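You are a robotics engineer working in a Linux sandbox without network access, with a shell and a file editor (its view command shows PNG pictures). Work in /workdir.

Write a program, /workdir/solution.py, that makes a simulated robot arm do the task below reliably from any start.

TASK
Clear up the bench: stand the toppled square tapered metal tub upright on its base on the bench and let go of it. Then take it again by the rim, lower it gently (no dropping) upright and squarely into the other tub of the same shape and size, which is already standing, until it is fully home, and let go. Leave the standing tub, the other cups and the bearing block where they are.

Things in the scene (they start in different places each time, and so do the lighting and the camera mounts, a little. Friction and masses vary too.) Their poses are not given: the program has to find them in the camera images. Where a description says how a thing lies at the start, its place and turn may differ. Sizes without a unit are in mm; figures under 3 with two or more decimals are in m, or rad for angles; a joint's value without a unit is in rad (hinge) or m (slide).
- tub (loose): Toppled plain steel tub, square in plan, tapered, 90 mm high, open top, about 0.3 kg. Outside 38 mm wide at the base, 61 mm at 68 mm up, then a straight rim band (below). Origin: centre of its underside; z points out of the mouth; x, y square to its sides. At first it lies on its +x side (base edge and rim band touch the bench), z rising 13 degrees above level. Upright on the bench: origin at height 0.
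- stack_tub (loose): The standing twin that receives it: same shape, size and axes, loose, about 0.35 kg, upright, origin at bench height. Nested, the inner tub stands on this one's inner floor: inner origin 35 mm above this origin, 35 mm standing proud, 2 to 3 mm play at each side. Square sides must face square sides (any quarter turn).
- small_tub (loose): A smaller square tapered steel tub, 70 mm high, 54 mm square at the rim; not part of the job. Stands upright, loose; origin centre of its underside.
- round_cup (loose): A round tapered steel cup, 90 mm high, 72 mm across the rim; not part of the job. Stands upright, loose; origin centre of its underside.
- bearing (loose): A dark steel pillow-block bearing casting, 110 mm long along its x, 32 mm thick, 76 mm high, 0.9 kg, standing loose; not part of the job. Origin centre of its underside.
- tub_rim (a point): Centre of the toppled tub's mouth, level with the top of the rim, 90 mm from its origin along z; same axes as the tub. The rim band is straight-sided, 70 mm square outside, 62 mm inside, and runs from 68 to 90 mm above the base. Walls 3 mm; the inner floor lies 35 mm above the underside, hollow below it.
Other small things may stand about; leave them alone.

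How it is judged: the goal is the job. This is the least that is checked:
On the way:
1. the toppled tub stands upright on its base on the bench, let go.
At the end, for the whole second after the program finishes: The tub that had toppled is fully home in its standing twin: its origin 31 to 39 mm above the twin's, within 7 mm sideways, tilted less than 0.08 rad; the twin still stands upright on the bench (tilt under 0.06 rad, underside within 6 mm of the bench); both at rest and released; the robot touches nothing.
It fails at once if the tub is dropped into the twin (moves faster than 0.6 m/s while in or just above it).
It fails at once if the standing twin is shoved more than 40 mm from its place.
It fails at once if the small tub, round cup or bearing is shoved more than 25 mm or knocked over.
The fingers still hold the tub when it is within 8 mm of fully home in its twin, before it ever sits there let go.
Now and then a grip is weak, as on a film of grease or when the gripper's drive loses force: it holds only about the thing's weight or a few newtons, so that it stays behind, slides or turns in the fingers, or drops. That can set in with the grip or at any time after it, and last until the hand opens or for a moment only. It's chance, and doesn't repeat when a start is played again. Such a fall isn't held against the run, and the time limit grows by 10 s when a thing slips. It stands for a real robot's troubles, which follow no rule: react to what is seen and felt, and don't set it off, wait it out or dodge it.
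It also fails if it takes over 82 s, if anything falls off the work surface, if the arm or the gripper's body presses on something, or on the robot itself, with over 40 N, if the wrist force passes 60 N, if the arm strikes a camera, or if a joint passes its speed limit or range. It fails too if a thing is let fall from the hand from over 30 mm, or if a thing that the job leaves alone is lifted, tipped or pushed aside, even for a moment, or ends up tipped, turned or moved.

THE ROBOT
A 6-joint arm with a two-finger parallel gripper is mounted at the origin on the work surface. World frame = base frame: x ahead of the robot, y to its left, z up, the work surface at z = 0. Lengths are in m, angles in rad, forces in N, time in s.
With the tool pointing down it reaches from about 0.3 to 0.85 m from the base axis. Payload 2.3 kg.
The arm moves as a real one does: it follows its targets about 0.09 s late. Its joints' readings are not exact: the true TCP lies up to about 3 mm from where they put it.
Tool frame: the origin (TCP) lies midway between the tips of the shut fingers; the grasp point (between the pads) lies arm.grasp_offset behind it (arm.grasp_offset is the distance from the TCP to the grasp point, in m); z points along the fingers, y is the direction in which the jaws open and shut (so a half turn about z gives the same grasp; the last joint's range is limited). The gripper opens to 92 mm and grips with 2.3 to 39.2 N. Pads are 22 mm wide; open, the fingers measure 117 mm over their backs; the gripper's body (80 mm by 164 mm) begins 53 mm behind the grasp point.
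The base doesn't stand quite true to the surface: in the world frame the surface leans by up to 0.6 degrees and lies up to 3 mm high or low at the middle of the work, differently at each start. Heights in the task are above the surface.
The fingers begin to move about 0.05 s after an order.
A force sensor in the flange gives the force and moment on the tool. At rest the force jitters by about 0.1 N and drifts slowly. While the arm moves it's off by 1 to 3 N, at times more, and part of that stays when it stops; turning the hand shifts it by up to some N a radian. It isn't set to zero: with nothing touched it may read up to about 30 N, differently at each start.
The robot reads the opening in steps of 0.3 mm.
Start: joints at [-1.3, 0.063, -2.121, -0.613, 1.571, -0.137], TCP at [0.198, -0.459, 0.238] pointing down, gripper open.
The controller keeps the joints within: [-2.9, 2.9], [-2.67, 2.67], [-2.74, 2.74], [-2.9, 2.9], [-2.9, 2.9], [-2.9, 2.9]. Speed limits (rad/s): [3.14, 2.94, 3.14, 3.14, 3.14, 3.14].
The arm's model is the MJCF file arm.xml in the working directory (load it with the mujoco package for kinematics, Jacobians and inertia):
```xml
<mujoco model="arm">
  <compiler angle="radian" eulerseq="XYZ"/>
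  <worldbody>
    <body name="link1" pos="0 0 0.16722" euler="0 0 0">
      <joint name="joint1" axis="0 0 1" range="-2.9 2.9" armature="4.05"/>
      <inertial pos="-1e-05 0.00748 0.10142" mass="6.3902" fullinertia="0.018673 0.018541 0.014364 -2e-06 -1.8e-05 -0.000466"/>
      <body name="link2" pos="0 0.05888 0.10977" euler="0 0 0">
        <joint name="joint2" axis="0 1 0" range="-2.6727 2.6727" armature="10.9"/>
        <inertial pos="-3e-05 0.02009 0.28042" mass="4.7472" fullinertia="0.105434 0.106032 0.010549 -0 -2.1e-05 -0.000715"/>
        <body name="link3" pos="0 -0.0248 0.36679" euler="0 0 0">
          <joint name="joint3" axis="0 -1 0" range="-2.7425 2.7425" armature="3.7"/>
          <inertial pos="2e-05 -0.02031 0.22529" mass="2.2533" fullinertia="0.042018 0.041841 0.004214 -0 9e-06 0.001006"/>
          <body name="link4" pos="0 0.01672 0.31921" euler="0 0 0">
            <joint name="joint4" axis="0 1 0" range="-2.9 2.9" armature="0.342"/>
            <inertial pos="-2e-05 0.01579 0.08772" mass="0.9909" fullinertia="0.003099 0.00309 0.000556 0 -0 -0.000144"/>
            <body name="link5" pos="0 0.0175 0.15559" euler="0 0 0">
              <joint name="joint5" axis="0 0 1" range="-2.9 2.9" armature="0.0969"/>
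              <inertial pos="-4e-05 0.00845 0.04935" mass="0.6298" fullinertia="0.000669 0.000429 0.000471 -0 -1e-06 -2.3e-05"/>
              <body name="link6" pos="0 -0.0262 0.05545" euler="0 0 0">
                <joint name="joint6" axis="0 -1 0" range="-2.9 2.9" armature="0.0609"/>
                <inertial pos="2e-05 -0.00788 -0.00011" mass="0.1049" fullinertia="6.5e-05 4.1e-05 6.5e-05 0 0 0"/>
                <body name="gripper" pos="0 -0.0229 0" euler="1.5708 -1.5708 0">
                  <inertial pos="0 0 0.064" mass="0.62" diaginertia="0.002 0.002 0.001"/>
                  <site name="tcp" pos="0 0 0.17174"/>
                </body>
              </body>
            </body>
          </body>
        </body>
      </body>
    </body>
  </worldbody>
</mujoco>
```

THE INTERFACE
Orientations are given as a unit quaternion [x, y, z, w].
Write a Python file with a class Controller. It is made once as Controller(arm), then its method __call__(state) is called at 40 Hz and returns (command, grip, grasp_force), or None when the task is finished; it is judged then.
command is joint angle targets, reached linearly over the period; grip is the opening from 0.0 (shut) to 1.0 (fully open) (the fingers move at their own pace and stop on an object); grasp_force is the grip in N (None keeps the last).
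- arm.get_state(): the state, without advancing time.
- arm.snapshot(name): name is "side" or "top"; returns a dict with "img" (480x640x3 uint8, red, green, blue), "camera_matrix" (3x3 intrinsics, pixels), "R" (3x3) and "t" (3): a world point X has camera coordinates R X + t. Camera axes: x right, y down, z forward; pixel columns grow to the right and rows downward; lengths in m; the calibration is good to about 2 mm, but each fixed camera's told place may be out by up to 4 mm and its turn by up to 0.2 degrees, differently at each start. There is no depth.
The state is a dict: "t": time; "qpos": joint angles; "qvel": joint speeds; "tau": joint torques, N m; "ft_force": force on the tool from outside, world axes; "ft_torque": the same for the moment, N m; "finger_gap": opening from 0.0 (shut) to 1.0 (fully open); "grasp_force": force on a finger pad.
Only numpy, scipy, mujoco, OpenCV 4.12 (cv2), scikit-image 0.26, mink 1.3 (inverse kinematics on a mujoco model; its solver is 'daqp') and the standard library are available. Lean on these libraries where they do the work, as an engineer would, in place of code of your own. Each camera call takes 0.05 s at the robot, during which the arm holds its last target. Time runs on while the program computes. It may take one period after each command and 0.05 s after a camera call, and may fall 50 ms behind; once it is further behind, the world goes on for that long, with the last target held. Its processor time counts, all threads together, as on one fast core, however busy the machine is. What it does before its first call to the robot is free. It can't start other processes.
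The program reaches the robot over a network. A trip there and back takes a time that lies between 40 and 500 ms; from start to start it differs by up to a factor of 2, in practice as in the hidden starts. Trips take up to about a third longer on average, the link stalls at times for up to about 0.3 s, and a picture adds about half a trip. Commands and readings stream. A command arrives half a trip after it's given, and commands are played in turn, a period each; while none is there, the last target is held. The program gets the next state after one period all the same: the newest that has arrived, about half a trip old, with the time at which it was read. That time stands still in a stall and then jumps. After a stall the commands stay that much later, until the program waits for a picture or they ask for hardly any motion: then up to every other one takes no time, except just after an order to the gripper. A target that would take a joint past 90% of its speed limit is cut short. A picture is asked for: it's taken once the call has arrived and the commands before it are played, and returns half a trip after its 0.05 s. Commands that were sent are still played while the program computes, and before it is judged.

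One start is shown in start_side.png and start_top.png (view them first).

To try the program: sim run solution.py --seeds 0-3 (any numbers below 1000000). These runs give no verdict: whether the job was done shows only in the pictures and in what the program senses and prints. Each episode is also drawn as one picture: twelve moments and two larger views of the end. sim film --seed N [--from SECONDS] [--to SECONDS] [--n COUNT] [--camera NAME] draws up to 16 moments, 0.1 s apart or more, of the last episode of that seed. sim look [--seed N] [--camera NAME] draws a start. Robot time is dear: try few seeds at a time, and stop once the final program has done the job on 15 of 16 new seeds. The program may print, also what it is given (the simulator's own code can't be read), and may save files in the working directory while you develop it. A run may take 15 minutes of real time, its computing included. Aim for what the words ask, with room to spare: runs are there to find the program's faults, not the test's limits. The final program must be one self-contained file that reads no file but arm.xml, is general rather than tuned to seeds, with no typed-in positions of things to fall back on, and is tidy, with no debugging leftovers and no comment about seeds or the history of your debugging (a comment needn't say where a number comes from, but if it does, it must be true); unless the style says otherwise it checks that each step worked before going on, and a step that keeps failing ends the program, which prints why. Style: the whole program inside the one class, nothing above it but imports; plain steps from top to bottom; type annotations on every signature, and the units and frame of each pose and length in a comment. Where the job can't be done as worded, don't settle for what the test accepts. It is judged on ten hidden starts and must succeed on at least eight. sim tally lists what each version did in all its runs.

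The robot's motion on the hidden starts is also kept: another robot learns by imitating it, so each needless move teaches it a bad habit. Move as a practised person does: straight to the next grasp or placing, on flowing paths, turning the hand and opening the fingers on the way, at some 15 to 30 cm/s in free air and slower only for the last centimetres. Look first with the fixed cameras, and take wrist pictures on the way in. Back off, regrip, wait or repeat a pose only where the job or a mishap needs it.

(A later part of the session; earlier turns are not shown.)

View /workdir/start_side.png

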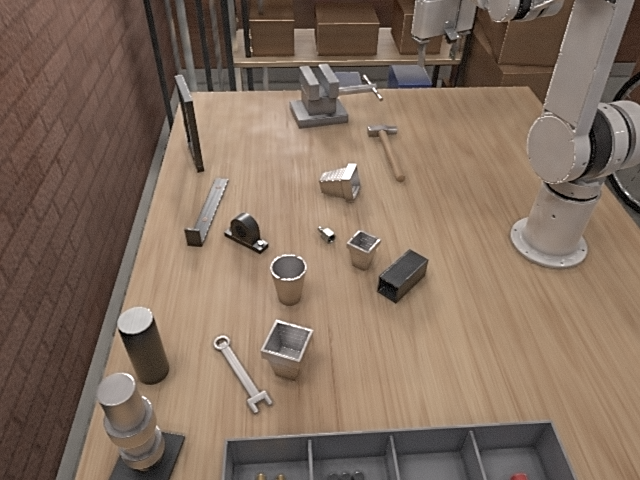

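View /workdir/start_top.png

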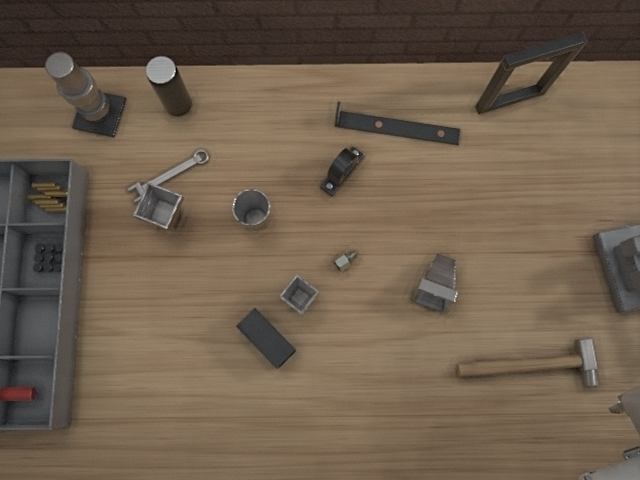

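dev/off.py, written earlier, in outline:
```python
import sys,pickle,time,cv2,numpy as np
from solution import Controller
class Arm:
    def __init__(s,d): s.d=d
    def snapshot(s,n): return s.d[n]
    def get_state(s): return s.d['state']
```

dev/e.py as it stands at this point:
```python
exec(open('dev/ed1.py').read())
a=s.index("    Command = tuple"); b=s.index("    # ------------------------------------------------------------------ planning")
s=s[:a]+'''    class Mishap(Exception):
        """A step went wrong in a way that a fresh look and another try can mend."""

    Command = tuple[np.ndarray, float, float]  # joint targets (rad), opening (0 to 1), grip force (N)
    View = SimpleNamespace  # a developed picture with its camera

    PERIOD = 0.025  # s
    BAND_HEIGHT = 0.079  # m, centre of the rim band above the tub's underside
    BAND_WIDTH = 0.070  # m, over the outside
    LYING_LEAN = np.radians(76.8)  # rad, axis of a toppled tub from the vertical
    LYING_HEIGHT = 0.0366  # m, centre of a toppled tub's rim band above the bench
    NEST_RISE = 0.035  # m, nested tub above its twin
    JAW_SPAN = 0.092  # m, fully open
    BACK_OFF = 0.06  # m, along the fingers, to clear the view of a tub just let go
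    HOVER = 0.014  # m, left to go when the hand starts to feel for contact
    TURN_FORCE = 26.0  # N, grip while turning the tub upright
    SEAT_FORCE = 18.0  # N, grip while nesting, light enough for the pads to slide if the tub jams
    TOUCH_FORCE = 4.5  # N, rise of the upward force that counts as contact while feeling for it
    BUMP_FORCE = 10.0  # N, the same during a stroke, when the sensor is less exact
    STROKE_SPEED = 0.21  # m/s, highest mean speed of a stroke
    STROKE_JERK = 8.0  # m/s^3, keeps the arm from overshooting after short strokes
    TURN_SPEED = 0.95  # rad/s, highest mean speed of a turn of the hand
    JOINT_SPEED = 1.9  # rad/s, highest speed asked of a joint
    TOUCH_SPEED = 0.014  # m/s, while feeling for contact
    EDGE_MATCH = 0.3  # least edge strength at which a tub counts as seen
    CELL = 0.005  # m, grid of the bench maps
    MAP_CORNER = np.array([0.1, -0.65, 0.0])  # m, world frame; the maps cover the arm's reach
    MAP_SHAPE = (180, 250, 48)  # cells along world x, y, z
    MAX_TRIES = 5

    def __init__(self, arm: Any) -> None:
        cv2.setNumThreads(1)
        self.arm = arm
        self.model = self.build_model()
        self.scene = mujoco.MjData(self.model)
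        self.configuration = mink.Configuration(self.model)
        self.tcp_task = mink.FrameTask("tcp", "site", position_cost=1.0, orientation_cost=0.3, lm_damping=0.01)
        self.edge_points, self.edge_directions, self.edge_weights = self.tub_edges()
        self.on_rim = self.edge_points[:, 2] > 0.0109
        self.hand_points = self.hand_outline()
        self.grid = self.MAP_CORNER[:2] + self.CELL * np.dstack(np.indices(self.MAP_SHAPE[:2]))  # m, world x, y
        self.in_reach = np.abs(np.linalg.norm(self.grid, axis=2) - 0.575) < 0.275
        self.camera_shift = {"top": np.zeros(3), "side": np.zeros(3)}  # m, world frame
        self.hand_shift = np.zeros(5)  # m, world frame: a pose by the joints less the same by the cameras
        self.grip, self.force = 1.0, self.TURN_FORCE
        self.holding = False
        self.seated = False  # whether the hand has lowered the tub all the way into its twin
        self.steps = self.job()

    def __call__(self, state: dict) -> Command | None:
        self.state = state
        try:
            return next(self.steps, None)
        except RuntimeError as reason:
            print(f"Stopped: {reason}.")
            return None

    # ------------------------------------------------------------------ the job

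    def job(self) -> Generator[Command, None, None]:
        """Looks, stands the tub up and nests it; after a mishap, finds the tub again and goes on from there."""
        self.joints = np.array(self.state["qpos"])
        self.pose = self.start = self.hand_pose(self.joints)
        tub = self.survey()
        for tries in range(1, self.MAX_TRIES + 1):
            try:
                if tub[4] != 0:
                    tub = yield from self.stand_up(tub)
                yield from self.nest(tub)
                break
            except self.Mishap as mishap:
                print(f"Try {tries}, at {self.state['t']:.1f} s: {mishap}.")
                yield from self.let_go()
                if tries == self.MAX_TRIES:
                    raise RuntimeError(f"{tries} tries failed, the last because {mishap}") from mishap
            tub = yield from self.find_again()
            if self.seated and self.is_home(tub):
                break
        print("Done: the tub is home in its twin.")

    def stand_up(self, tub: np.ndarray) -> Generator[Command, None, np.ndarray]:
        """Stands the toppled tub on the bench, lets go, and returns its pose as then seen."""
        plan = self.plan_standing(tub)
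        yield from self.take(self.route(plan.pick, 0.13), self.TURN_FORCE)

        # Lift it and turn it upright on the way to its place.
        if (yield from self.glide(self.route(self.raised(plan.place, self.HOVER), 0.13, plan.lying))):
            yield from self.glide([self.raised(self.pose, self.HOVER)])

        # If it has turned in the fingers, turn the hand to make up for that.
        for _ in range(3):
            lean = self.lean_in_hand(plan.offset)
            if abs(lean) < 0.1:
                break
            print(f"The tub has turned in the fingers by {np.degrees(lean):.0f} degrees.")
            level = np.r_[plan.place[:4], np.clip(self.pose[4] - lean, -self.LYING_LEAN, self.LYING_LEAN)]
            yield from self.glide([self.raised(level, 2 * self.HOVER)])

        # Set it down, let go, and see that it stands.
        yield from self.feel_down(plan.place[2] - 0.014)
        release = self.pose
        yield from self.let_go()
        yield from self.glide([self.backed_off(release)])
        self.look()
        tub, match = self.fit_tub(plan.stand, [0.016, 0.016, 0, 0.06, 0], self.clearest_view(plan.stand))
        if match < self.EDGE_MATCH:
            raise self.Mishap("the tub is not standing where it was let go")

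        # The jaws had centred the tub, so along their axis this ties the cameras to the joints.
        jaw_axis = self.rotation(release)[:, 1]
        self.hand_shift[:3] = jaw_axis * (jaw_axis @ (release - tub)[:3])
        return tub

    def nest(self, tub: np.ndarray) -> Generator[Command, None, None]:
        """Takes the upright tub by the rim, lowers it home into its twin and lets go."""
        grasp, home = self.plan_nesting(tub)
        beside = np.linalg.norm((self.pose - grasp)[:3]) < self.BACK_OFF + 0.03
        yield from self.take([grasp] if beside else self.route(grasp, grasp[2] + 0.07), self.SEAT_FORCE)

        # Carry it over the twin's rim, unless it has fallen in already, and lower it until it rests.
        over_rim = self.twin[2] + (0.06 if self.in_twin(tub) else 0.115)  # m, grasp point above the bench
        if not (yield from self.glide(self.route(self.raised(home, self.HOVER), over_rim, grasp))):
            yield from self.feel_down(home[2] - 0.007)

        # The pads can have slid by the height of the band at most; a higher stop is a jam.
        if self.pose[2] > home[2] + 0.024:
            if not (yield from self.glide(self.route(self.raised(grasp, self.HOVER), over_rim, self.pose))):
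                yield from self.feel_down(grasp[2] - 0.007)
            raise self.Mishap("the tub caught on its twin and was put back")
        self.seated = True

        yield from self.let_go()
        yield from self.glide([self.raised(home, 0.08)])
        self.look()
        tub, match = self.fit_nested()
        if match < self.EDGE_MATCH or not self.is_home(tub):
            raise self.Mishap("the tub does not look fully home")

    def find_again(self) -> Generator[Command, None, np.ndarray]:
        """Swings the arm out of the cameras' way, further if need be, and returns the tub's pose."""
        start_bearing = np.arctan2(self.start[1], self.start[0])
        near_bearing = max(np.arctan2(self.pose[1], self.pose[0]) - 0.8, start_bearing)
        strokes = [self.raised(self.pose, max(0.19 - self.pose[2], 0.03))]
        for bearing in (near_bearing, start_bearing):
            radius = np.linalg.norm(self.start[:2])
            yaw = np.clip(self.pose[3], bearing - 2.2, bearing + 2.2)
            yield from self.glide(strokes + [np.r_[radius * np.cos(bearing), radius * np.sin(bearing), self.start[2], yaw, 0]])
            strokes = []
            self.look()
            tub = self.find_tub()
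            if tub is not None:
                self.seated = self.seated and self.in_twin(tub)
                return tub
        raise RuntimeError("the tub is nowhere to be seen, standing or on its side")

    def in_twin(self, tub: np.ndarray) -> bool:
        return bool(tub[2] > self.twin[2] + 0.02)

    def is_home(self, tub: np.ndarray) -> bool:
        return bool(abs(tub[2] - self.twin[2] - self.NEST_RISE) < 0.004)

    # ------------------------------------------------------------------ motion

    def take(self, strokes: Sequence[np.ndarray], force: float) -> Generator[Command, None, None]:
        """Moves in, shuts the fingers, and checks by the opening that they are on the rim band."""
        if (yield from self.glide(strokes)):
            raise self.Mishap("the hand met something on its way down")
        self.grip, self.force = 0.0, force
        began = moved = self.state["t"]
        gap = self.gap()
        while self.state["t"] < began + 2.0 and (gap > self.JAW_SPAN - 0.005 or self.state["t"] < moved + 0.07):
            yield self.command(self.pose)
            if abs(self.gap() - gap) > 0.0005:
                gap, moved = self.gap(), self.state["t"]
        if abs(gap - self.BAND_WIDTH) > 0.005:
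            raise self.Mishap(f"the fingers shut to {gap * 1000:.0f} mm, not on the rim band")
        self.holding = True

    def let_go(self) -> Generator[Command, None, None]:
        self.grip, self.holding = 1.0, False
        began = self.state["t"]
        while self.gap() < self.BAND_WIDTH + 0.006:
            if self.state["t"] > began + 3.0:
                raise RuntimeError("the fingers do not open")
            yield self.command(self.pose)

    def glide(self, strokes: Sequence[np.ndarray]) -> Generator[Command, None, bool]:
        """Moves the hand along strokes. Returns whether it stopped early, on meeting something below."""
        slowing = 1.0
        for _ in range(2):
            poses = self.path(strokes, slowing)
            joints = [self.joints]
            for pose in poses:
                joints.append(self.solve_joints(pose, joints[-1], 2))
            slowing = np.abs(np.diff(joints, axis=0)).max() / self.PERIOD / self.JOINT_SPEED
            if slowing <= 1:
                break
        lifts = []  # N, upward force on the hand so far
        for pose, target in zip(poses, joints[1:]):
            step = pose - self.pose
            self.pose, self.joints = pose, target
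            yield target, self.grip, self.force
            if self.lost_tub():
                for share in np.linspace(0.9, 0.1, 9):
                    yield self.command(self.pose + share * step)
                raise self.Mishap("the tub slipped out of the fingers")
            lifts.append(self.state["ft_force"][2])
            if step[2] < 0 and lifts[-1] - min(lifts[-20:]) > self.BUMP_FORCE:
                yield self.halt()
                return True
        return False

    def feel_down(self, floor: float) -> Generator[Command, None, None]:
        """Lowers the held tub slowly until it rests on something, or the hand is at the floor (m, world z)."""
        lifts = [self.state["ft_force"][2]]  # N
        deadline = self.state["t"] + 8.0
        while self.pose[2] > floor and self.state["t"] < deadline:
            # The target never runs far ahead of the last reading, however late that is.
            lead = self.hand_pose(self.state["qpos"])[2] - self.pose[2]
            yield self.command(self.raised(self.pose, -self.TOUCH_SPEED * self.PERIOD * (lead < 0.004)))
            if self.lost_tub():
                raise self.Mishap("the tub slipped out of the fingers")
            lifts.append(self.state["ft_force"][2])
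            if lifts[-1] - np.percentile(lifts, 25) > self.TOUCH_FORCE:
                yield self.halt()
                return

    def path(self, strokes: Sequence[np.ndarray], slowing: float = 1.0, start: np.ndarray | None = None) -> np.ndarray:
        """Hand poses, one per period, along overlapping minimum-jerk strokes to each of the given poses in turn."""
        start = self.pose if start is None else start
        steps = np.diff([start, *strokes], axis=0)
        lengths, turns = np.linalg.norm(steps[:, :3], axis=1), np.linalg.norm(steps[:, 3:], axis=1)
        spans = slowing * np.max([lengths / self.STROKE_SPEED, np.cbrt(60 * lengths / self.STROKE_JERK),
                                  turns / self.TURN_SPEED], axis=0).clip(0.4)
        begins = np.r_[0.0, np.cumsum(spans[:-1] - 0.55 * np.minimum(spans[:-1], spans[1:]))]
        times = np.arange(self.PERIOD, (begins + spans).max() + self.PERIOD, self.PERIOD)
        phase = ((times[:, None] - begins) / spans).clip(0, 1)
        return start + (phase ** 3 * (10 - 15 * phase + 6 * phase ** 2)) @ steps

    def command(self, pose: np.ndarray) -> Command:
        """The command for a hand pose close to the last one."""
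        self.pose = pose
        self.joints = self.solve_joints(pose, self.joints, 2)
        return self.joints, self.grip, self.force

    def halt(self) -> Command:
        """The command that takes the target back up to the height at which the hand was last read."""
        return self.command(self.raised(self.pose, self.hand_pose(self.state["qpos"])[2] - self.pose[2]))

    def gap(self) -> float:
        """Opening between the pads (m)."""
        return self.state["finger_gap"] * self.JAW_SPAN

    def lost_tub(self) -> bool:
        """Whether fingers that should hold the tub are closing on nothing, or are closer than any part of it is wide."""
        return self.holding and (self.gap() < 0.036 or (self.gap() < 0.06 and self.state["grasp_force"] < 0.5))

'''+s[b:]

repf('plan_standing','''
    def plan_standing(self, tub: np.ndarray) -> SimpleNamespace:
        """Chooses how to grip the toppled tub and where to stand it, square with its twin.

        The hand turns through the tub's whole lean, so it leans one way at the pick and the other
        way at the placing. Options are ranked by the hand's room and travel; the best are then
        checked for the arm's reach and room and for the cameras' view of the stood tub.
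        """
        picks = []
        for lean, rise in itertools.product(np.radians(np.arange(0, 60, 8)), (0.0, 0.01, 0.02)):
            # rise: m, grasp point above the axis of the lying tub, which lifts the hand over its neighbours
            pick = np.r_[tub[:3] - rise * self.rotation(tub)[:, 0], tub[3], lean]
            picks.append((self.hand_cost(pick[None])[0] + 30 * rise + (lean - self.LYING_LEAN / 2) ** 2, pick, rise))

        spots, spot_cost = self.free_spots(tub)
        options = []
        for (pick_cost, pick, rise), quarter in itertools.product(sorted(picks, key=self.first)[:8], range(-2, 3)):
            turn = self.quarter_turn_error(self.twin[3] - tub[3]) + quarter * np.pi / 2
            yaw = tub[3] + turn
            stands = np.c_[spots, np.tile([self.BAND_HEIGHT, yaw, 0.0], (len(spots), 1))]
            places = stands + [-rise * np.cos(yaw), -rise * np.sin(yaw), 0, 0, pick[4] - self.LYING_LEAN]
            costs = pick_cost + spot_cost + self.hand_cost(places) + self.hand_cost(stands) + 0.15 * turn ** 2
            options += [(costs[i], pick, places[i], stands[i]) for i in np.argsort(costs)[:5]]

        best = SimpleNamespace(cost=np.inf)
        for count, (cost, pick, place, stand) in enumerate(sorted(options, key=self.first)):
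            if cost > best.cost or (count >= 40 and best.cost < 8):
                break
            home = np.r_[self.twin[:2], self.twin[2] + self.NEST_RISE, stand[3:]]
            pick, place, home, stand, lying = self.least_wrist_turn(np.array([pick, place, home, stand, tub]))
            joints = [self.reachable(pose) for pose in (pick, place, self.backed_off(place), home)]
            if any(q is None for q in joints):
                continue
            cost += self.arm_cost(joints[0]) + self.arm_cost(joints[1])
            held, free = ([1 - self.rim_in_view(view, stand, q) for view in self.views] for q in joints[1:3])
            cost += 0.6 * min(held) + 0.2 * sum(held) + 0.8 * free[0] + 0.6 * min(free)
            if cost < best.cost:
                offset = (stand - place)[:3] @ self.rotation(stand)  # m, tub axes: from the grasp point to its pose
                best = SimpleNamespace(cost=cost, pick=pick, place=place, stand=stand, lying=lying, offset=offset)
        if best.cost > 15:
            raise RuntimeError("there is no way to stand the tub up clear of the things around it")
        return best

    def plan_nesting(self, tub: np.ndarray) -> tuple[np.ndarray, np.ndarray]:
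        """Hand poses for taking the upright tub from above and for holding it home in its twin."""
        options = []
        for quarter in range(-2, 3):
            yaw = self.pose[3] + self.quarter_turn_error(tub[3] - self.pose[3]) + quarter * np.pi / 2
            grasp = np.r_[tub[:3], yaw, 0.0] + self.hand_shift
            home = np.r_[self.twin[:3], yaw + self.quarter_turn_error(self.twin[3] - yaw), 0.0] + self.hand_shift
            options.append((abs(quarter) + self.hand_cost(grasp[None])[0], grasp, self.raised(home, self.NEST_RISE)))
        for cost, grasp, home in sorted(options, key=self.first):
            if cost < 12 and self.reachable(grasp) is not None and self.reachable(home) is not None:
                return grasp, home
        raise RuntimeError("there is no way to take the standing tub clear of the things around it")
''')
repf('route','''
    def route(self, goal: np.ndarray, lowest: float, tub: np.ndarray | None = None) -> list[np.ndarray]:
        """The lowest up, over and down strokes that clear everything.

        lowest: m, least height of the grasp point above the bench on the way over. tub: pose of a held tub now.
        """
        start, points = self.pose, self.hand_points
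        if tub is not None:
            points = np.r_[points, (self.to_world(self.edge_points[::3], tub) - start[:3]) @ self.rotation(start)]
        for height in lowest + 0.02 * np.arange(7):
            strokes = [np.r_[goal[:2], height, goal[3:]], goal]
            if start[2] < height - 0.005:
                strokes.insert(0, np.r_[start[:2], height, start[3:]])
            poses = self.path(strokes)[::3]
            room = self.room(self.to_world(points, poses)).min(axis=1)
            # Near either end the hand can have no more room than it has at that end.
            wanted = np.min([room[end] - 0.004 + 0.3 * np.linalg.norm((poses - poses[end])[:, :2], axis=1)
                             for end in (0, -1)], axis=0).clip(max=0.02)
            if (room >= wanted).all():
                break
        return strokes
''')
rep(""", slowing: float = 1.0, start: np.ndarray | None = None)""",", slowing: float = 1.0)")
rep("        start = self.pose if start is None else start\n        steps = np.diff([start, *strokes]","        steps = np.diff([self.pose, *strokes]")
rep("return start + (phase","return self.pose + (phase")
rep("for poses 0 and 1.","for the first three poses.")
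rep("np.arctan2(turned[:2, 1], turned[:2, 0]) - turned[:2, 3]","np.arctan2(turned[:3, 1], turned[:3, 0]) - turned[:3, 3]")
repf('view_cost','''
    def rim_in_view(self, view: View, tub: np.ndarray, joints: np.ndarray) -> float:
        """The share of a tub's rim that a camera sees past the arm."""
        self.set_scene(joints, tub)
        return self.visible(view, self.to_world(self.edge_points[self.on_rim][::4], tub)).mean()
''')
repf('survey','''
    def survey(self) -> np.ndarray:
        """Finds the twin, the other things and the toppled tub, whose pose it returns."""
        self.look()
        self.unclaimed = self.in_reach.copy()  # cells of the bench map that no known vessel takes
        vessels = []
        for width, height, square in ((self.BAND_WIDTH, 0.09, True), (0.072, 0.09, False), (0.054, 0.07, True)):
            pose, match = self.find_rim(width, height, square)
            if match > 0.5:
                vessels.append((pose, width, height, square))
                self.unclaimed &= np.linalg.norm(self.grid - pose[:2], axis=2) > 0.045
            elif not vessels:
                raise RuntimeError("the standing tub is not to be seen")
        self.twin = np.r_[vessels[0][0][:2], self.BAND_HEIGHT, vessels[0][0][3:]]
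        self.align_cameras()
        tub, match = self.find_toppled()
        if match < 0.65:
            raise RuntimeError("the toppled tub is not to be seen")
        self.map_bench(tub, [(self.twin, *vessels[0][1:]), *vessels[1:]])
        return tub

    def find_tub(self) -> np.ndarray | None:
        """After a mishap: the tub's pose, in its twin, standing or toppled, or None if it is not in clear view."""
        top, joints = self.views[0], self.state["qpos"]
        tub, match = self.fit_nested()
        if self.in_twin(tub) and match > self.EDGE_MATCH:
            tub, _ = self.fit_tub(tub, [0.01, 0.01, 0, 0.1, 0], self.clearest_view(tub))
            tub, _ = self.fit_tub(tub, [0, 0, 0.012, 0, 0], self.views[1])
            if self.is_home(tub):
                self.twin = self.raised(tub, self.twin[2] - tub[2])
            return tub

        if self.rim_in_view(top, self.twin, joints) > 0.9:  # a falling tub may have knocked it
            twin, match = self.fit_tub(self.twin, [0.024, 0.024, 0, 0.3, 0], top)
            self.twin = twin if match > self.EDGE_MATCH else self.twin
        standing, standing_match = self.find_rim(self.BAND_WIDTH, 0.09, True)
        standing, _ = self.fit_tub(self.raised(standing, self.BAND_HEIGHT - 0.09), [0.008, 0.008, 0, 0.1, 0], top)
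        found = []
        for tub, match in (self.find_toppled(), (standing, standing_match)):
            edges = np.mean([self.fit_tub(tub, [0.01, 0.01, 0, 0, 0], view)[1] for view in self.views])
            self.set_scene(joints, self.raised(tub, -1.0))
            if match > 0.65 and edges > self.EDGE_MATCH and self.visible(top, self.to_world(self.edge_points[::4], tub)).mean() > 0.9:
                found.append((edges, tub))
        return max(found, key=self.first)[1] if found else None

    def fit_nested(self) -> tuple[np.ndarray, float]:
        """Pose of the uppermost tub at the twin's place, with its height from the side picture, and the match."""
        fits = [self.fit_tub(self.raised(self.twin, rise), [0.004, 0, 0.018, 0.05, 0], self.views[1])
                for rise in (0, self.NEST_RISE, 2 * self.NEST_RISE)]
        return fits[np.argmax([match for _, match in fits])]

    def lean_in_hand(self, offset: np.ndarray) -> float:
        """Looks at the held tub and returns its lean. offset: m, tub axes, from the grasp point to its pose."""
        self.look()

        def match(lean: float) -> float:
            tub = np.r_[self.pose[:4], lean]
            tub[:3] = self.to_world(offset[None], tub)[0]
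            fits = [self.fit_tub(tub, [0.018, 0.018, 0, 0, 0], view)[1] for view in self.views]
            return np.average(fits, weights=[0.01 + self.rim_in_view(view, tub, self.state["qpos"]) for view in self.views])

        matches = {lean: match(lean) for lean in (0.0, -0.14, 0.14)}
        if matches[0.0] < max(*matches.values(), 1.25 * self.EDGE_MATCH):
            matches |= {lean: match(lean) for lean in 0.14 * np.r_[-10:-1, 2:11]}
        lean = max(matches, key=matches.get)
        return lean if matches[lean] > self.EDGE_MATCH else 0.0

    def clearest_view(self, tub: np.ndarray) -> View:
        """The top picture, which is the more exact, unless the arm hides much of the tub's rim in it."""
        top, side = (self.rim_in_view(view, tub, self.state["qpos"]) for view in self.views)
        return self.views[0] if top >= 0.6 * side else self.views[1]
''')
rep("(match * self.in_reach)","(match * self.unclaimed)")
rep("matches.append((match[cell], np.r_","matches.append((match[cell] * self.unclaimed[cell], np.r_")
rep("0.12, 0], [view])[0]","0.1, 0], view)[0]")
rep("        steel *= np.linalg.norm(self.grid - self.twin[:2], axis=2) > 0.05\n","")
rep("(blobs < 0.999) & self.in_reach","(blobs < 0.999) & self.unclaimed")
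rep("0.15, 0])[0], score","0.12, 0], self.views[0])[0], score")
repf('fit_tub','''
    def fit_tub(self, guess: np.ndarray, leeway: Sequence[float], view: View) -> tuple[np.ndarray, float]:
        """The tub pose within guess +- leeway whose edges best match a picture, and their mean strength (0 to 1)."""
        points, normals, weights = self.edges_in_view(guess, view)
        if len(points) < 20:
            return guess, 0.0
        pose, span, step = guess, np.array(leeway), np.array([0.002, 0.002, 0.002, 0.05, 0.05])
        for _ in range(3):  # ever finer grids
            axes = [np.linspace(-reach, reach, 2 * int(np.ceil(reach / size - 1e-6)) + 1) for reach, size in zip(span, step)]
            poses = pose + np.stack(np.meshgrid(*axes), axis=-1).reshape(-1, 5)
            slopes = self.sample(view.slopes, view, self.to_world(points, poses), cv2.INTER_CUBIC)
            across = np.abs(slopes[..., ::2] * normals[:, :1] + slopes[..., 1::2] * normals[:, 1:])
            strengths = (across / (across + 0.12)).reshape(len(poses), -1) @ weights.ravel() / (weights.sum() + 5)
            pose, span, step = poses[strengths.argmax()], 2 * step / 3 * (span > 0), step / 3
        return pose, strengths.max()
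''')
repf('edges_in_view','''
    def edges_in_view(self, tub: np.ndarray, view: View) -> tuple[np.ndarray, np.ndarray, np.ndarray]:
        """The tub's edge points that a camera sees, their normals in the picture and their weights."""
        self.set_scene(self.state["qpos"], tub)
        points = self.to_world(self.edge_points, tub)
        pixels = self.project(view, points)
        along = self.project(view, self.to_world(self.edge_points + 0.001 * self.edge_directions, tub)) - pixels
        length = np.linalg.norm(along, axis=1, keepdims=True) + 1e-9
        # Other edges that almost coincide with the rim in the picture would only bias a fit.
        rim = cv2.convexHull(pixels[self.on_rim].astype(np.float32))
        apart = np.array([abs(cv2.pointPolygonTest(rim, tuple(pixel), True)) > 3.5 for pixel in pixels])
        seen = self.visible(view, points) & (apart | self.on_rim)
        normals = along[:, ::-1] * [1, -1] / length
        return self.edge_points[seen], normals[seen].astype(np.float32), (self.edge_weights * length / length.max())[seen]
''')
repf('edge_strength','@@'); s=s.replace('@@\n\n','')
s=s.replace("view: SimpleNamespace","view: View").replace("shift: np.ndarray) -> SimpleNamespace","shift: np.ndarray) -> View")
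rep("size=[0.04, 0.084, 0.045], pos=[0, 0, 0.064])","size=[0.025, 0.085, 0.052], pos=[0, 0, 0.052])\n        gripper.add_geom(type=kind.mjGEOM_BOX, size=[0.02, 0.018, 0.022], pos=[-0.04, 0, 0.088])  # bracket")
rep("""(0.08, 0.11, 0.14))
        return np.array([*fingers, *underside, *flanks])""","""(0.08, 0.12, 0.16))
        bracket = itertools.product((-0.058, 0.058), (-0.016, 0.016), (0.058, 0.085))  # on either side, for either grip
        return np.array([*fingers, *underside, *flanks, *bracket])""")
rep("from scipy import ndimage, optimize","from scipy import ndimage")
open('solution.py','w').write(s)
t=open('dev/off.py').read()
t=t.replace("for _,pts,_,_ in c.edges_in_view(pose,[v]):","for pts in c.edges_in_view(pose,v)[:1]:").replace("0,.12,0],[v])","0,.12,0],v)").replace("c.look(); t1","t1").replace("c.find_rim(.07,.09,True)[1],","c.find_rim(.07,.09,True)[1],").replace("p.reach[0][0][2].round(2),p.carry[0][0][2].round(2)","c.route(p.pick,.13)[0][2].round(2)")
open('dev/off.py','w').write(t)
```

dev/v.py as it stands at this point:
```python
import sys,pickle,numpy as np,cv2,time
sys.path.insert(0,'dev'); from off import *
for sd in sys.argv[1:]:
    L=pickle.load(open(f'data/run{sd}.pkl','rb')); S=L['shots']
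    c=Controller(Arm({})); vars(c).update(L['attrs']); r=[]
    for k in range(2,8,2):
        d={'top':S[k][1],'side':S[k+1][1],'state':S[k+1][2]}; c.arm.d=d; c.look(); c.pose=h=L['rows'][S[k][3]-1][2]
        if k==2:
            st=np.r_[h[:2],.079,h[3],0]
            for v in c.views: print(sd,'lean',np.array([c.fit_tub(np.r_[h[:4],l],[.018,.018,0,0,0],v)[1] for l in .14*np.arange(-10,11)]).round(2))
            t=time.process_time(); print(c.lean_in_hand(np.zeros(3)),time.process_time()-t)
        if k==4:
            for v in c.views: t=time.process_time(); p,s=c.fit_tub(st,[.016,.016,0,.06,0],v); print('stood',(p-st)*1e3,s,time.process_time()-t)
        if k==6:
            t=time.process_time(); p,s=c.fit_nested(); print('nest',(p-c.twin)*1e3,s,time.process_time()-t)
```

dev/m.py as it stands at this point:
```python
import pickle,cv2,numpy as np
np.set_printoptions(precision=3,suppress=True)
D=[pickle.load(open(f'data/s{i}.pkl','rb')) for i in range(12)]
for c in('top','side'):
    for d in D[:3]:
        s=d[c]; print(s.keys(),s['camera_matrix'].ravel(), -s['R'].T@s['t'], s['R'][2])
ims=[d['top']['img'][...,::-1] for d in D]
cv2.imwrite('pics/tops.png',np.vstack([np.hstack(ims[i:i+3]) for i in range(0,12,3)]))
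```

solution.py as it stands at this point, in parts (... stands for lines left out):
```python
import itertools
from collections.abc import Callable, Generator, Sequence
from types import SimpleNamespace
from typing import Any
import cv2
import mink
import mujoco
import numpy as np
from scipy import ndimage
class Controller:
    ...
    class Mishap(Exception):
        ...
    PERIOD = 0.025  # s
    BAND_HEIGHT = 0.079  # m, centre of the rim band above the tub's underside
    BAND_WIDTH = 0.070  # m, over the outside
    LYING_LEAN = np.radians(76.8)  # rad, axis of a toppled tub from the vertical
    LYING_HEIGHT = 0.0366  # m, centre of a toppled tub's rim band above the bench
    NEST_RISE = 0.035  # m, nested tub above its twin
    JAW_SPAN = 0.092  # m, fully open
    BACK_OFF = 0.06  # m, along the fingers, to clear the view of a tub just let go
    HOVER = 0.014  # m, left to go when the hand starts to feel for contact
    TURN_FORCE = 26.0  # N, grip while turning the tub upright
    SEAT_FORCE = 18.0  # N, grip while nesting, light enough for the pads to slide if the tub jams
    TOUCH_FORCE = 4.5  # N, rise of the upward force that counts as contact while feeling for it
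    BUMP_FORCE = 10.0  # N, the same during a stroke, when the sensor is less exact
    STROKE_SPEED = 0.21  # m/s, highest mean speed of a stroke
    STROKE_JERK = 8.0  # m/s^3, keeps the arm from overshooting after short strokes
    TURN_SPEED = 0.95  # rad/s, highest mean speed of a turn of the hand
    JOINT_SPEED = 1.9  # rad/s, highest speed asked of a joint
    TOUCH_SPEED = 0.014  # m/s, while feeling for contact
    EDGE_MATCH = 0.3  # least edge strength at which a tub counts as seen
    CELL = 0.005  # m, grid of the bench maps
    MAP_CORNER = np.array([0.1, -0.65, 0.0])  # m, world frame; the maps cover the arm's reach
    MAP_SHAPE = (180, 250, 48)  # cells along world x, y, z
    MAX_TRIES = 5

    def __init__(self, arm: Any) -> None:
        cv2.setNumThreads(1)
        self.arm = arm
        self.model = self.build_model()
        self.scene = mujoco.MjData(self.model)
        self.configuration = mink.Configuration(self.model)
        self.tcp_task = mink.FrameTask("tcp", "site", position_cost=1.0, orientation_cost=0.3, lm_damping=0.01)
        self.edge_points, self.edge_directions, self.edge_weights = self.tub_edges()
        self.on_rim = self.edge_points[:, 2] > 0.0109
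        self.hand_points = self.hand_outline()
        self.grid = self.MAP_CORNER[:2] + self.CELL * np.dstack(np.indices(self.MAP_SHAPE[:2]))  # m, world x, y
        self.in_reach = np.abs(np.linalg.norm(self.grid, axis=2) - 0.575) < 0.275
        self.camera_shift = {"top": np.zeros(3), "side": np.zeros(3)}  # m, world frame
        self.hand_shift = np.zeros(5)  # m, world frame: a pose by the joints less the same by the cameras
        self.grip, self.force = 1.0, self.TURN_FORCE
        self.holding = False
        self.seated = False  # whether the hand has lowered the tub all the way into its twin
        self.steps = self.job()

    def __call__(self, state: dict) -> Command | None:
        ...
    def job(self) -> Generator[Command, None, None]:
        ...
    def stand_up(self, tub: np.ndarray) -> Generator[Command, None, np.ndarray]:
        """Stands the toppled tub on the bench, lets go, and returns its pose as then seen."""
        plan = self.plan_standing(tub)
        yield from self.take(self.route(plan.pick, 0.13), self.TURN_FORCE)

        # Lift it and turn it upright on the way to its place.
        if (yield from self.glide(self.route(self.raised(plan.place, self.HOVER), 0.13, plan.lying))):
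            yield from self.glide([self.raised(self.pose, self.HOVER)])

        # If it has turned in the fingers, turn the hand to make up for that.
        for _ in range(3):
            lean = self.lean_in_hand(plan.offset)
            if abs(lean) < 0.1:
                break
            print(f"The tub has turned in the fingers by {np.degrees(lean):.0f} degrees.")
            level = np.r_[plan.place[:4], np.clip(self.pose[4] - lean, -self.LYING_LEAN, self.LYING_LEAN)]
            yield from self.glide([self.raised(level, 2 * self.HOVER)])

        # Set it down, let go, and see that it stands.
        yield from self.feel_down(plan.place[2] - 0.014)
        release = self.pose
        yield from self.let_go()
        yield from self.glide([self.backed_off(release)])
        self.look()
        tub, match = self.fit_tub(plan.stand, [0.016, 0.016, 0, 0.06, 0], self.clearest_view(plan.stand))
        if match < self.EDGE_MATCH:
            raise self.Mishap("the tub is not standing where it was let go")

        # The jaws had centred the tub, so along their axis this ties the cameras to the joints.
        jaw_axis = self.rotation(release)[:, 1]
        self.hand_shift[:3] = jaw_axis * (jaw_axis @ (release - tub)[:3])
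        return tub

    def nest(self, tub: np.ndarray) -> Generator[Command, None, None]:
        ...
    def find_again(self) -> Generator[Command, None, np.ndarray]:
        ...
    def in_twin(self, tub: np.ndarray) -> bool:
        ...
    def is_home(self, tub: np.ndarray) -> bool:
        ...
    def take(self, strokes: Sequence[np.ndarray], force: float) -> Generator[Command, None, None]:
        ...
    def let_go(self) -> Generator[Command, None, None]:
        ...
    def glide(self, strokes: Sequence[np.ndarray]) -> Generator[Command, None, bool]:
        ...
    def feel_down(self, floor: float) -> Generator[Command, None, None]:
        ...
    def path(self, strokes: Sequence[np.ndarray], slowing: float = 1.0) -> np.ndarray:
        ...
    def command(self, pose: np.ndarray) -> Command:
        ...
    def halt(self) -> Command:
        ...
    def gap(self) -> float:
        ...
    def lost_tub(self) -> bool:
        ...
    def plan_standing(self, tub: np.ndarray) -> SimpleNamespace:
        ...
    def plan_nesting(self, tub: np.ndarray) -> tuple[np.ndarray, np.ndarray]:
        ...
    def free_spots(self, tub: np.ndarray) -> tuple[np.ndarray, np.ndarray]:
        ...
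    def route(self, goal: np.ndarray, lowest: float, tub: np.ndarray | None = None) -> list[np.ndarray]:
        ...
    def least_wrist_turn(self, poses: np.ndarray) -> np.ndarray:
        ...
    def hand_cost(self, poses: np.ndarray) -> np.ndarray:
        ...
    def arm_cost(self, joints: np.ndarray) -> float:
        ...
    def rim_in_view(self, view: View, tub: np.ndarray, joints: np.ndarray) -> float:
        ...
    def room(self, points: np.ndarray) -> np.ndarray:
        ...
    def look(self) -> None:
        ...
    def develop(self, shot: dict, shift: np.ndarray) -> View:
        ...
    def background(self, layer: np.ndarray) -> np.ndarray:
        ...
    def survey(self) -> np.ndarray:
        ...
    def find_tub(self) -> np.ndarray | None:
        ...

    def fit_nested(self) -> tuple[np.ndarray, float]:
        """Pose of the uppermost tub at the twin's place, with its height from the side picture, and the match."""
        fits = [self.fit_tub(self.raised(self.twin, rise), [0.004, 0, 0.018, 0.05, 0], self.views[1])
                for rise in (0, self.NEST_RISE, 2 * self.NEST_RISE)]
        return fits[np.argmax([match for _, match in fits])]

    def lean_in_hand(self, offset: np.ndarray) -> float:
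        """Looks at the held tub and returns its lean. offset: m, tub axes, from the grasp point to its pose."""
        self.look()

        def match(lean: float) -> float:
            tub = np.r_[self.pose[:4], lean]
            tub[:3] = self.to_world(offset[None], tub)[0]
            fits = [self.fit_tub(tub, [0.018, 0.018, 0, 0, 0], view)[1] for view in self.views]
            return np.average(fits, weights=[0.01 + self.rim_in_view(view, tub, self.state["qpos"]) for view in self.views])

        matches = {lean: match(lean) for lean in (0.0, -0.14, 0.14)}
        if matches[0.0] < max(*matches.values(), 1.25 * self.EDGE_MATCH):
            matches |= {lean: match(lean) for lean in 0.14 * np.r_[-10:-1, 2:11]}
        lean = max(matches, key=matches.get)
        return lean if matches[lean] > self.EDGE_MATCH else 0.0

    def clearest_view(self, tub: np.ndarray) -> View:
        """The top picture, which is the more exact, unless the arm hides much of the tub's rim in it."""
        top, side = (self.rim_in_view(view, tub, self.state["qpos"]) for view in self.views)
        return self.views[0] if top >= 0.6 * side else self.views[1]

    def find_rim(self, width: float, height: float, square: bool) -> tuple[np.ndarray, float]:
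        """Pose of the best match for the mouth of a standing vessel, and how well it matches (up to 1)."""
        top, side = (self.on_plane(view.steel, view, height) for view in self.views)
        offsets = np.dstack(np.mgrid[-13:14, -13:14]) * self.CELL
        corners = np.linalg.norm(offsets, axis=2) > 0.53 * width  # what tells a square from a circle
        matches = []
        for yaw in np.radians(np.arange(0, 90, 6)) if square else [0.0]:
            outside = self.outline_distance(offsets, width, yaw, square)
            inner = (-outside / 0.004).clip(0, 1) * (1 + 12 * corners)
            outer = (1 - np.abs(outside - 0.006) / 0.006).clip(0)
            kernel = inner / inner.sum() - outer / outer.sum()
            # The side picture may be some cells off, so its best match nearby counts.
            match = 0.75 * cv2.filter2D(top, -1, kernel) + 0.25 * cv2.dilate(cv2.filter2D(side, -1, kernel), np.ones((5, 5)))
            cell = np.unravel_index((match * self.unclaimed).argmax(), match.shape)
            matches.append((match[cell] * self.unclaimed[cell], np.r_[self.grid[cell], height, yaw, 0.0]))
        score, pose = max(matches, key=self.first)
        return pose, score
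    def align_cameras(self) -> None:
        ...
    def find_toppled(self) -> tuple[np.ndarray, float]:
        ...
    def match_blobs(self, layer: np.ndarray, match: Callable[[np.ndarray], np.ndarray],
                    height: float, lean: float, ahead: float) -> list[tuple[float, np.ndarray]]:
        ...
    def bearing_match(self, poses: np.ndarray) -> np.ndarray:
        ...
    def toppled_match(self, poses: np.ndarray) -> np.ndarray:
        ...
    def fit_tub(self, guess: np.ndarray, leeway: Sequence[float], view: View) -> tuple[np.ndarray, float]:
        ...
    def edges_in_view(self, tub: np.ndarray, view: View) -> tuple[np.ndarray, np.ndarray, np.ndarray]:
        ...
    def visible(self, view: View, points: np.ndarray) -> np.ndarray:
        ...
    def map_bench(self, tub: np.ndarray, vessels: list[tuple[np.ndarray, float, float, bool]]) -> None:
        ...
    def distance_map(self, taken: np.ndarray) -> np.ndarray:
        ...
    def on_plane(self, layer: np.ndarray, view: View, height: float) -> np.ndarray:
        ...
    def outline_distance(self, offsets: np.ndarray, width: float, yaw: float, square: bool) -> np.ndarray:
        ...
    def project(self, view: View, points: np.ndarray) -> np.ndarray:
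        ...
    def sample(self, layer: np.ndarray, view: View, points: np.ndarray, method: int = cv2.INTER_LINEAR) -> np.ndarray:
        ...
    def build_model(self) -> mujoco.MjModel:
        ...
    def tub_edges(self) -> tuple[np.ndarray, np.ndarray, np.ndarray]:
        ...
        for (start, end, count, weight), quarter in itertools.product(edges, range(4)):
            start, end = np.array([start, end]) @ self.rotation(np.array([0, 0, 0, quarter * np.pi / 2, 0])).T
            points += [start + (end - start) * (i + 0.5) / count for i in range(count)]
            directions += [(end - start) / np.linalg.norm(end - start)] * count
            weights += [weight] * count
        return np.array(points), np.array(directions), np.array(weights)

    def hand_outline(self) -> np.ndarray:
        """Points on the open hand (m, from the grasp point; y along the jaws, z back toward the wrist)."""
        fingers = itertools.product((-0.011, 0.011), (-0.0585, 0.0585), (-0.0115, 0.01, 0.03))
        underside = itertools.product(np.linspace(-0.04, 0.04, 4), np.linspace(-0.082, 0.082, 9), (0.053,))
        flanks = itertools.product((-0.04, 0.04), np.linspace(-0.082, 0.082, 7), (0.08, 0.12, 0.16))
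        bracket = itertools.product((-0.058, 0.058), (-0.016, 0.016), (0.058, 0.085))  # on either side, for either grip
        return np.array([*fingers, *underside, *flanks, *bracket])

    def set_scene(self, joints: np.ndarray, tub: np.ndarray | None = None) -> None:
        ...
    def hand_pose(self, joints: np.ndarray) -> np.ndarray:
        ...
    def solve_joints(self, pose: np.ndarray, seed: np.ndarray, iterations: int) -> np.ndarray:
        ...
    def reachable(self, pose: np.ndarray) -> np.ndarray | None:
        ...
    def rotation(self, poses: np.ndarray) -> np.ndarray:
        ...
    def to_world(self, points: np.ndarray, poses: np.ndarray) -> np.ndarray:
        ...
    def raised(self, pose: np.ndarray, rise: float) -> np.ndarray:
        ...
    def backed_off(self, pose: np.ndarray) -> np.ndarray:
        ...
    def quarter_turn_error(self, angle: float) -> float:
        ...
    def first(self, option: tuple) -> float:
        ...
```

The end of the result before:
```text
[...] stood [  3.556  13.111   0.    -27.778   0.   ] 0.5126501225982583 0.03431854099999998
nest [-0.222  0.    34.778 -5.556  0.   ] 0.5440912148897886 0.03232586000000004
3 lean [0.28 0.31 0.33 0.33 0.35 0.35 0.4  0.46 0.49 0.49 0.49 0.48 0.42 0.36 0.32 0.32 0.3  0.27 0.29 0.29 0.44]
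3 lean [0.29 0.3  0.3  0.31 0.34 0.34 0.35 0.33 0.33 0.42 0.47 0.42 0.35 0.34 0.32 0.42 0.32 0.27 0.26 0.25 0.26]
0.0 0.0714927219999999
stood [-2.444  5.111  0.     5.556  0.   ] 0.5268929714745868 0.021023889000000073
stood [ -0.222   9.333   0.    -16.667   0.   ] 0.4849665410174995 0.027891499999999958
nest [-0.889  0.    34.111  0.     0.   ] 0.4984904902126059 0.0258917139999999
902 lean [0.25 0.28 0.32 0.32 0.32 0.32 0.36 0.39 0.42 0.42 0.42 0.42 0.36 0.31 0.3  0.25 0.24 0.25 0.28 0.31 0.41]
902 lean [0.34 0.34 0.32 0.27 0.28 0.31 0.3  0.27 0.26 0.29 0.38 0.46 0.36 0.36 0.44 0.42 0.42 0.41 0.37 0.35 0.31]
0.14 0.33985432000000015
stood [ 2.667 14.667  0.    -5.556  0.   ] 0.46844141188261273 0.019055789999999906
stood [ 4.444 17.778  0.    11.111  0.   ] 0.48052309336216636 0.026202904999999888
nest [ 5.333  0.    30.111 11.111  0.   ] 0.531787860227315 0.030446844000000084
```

```bash
cd /workdir; cat > dev/e.py <<'E'
exec(open('dev/ed1.py').read())
repf('lean_in_hand','''
    def lean_in_hand(self, offset: np.ndarray) -> float:
        """Looks at the held tub and returns its lean. offset: m, tub axes, from the grasp point to its pose."""
        self.look()

        def match(lean: float) -> float:
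            tub = np.r_[self.pose[:4], lean]
            tub[:3] = self.to_world(offset[None], tub)[0]
            return self.likeness(tub, 0.02)

        matches = {lean: match(lean) for lean in (0.0, -0.14, 0.14)}
        if matches[0.0] < max(matches.values()) - 0.02 or matches[0.0] < self.LIKENESS:
            matches |= {lean: match(lean) for lean in 0.14 * np.r_[-10:-1, 2:11]}
        lean = max(matches, key=matches.get)
        return lean if matches[lean] > matches[0.0] + 0.02 else 0.0

    def likeness(self, tub: np.ndarray, leeway: float) -> float:
        """How well edges and colours in both pictures agree with a tub within leeway (m, level) of a pose."""
        scores, shares = [], []
        for view in self.views:
            pose, edges = self.fit_tub(tub, [leeway, leeway, 0, 0, 0], view)
            points, normals = self.to_world(self.face_points, pose), self.face_normals @ self.rotation(pose).T
            sight = (points - view.eye) / np.linalg.norm(points - view.eye, axis=1, keepdims=True)
            facing = -(sight * normals).sum(axis=1)
            self.set_scene(self.state["qpos"], pose)
            weights = facing.clip(0) * self.visible(view, points) + 1e-6
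            # The mouth is grey, and so is any face that mirrors the ceiling and not the bench.
            grey = (self.face_normals[:, 2] > 0.9) | (sight[:, 2] + 2 * facing * normals[:, 2] > 0)
            wrong = np.abs(self.sample(view.steel, view, points[None])[0] - grey)
            scores.append(edges + 0.4 * (1 - np.average(wrong, weights=weights)))
            shares.append(weights.sum() / facing.clip(0).sum())
        return np.average(scores, weights=shares)
''')
rep("    def hand_outline(",'''    def tub_faces(self) -> tuple[np.ndarray, np.ndarray]:
        """Points on the tub's mouth and sides (m, tub axes, from the centre of the rim band) and their normals."""
        points = [[x, y, 0.011] for x, y in itertools.product(np.linspace(-0.027, 0.027, 4), repeat=2)]
        normals = [[0.0, 0.0, 1.0]] * len(points)
        stations = [(0.035, 0.0, 0.0), (0.028, -0.025, -0.17), (0.024, -0.047, -0.17), (0.021, -0.07, -0.17)]
        for (half_width, z, slope), across, quarter in itertools.product(stations, (-0.7, 0, 0.7), range(4)):
            turn = self.rotation(np.array([0, 0, 0, quarter * np.pi / 2, 0]))
            points.append(turn @ [half_width, across * half_width, z])
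            normals.append(turn @ [np.sqrt(1 - slope ** 2), 0, slope])
        return np.array(points), np.array(normals)

    def hand_outline(''')
rep("        self.on_rim =","        self.face_points, self.face_normals = self.tub_faces()\n        self.on_rim =")
rep("    EDGE_MATCH = 0.3  # least edge strength at which a tub counts as seen\n","    EDGE_MATCH = 0.33  # least edge strength at which a fit counts\n    LIKENESS = 0.7  # least agreement of edges and colours at which a tub counts as seen\n")
open('solution.py','w').write(s)
t=open('dev/v.py').read()
t=t.replace("            for v in c.views: print(sd,'lean'","            print('like',np.array([c.likeness(np.r_[h[:4],l],.02) for l in .14*np.arange(-10,11)]).round(2))\n            #").replace("p,s=c.fit_tub(st,[.016,.016,0,.06,0],v); print('stood',","p,s=c.fit_tub(st,[.016,.016,0,.06,0],v); print('stood',c.likeness(p,.008),")
open('dev/v.py','w').write(t)
E
python dev/e.py; OMP_NUM_THREADS=1 python dev/v.py 2 3 902
cat > dev/n.py <<'E'
import sys; sys.path.insert(0,'dev'); from off import *
for i in range(12):
    d=pickle.load(open(f'data/s{i}.pkl','rb')); c=Controller(Arm(d)); c.state=d['state']; c.pose=c.hand_pose(c.state['qpos']); tub=c.survey()
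    up=max(c.likeness(np.r_[tub[:2]+o,.079,y,0],.02) for y in (tub[3],tub[3]+.5) for o in (0,-.025*c.rotation(tub)[:2,2]))
    print(i,'twin %.2f lying %.2f upright-on-lying %.2f nested-on-empty %.2f'%(c.likeness(c.twin,.008),c.likeness(tub,.008),up,c.likeness(c.raised(c.twin,.035),.008)), c.fit_nested()[0][2].round(3), c.find_tub()-tub, np.array([c.likeness(tub-[0,0,0,0,l],.02) for l in .14*np.arange(-2,12)]).round(2))
E
OMP_NUM_THREADS=1 python dev/n.py
```

```text
like [0.62 0.65 0.64 0.63 0.64 0.64 0.69 0.72 0.74 0.81 0.84 0.79 0.72 0.73 0.67 0.58 0.59 0.57 0.55 0.58 0.63]
0.0 0.04439556499999997
stood 0.8779022984806941 [2.444 5.778 0.    5.556 0.   ] 0.4736894911707884 0.015421195000000054
stood 0.8743658647877932 [  3.556  13.111   0.    -27.778   0.   ] 0.5126501225982583 0.020360142999999997
nest [-0.222  0.    34.778 -5.556  0.   ] 0.5440912148897886 0.01640530200000001
like [0.57 0.63 0.61 0.67 0.66 0.62 0.69 0.75 0.78 0.84 0.86 0.84 0.74 0.72 0.64 0.64 0.61 0.54 0.54 0.56 0.63]
0.0 0.047560859000000066
stood 0.8961079008023057 [-2.444  5.111  0.     5.556  0.   ] 0.5268929714745868 0.016006701999999873
stood 0.8942015690246843 [ -0.222   9.333   0.    -16.667   0.   ] 0.4849665410174995 0.026551749999999874
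nest [-0.889  0.    34.111  0.     0.   ] 0.4984904902126059 0.016569430000000107
like [0.58 0.58 0.57 0.56 0.58 0.59 0.62 0.66 0.69 0.73 0.79 0.83 0.73 0.73 0.63 0.56 0.56 0.54 0.54 0.58 0.61]
0.14 0.199744441
stood 0.8711773426088233 [ 2.667 14.667  0.    -5.556  0.   ] 0.46844141188261273 0.01615342700000011
stood 0.8705337944767989 [ 4.444 17.778  0.    11.111  0.   ] 0.48052309336216636 0.020278519000000106
nest [ 5.333  0.    30.111 11.111  0.   ] 0.531787860227315 0.016363144999999912
0 twin 0.90 lying 0.78 upright-on-lying 0.54 nested-on-empty 0.66 0.079 [0. 0. 0. 0. 0.] [0.74 0.77 0.78 0.74 0.7  0.7  0.64 0.61 0.59 0.6  0.58 0.58 0.6  0.62]
1 twin 0.88 lying 0.78 upright-on-lying 0.49 nested-on-empty 0.64 0.079 [0. 0. 0. 0. 0.] [0.71 0.75 0.78 0.73 0.62 0.63 0.53 0.48 0.49 0.49 0.51 0.54 0.58 0.59]
2 twin 0.93 lying 0.76 upright-on-lying 0.53 nested-on-empty 0.68 0.079 [0. 0. 0. 0. 0.] [0.64 0.68 0.76 0.72 0.69 0.63 0.63 0.63 0.65 0.65 0.61 0.6  0.6  0.58]
3 twin 0.86 lying 0.75 upright-on-lying 0.59 nested-on-empty 0.65 0.079 [0. 0. 0. 0. 0.] [0.66 0.71 0.75 0.7  0.64 0.65 0.6  0.6  0.61 0.6  0.62 0.62 0.6  0.58]
4 twin 0.87 lying 0.74 upright-on-lying 0.55 nested-on-empty 0.60 0.079 [0. 0. 0. 0. 0.] [0.66 0.69 0.74 0.68 0.64 0.58 0.55 0.54 0.55 0.55 0.56 0.58 0.6  0.61]
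5 twin 0.86 lying 0.76 upright-on-lying 0.50 nested-on-empty 0.67 0.079 [0. 0. 0. 0. 0.] [0.67 0.71 0.76 0.74 0.68 0.68 0.67 0.67 0.69 0.64 0.63 0.62 0.61 0.61]
6 twin 0.86 lying 0.73 upright-on-lying 0.52 nested-on-empty 0.61 0.079 [0. 0. 0. 0. 0.] [0.64 0.68 0.73 0.68 0.6  0.6  0.56 0.57 0.59 0.63 0.62 0.6  0.59 0.59]
7 twin 0.89 lying 0.81 upright-on-lying 0.54 nested-on-empty 0.67 0.079 [0. 0. 0. 0. 0.] [0.65 0.73 0.81 0.66 0.58 0.58 0.54 0.53 0.54 0.55 0.55 0.55 0.58 0.6 ]
8 twin 0.87 lying 0.75 upright-on-lying 0.57 nested-on-empty 0.60 0.079 [0. 0. 0. 0. 0.] [0.71 0.73 0.75 0.71 0.73 0.67 0.64 0.63 0.54 0.58 0.6  0.57 0.61 0.62]
9 twin 0.88 lying 0.75 upright-on-lying 0.45 nested-on-empty 0.63 0.079 [0. 0. 0. 0. 0.] [0.71 0.74 0.75 0.71 0.65 0.66 0.58 0.56 0.52 0.51 0.49 0.5  0.52 0.56]
10 twin 0.89 lying 0.78 upright-on-lying 0.54 nested-on-empty 0.66 0.079 [0. 0. 0. 0. 0.] [0.72 0.76 0.78 0.77 0.67 0.68 0.57 0.58 0.55 0.59 0.58 0.58 0.61 0.63]
11 twin 0.87 lying 0.72 upright-on-lying 0.56 nested-on-empty 0.65 0.079 [0. 0. 0. 0. 0.] [0.57 0.65 0.72 0.65 0.56 0.61 0.54 0.59 0.62 0.61 0.61 0.61 0.6  0.57]
```

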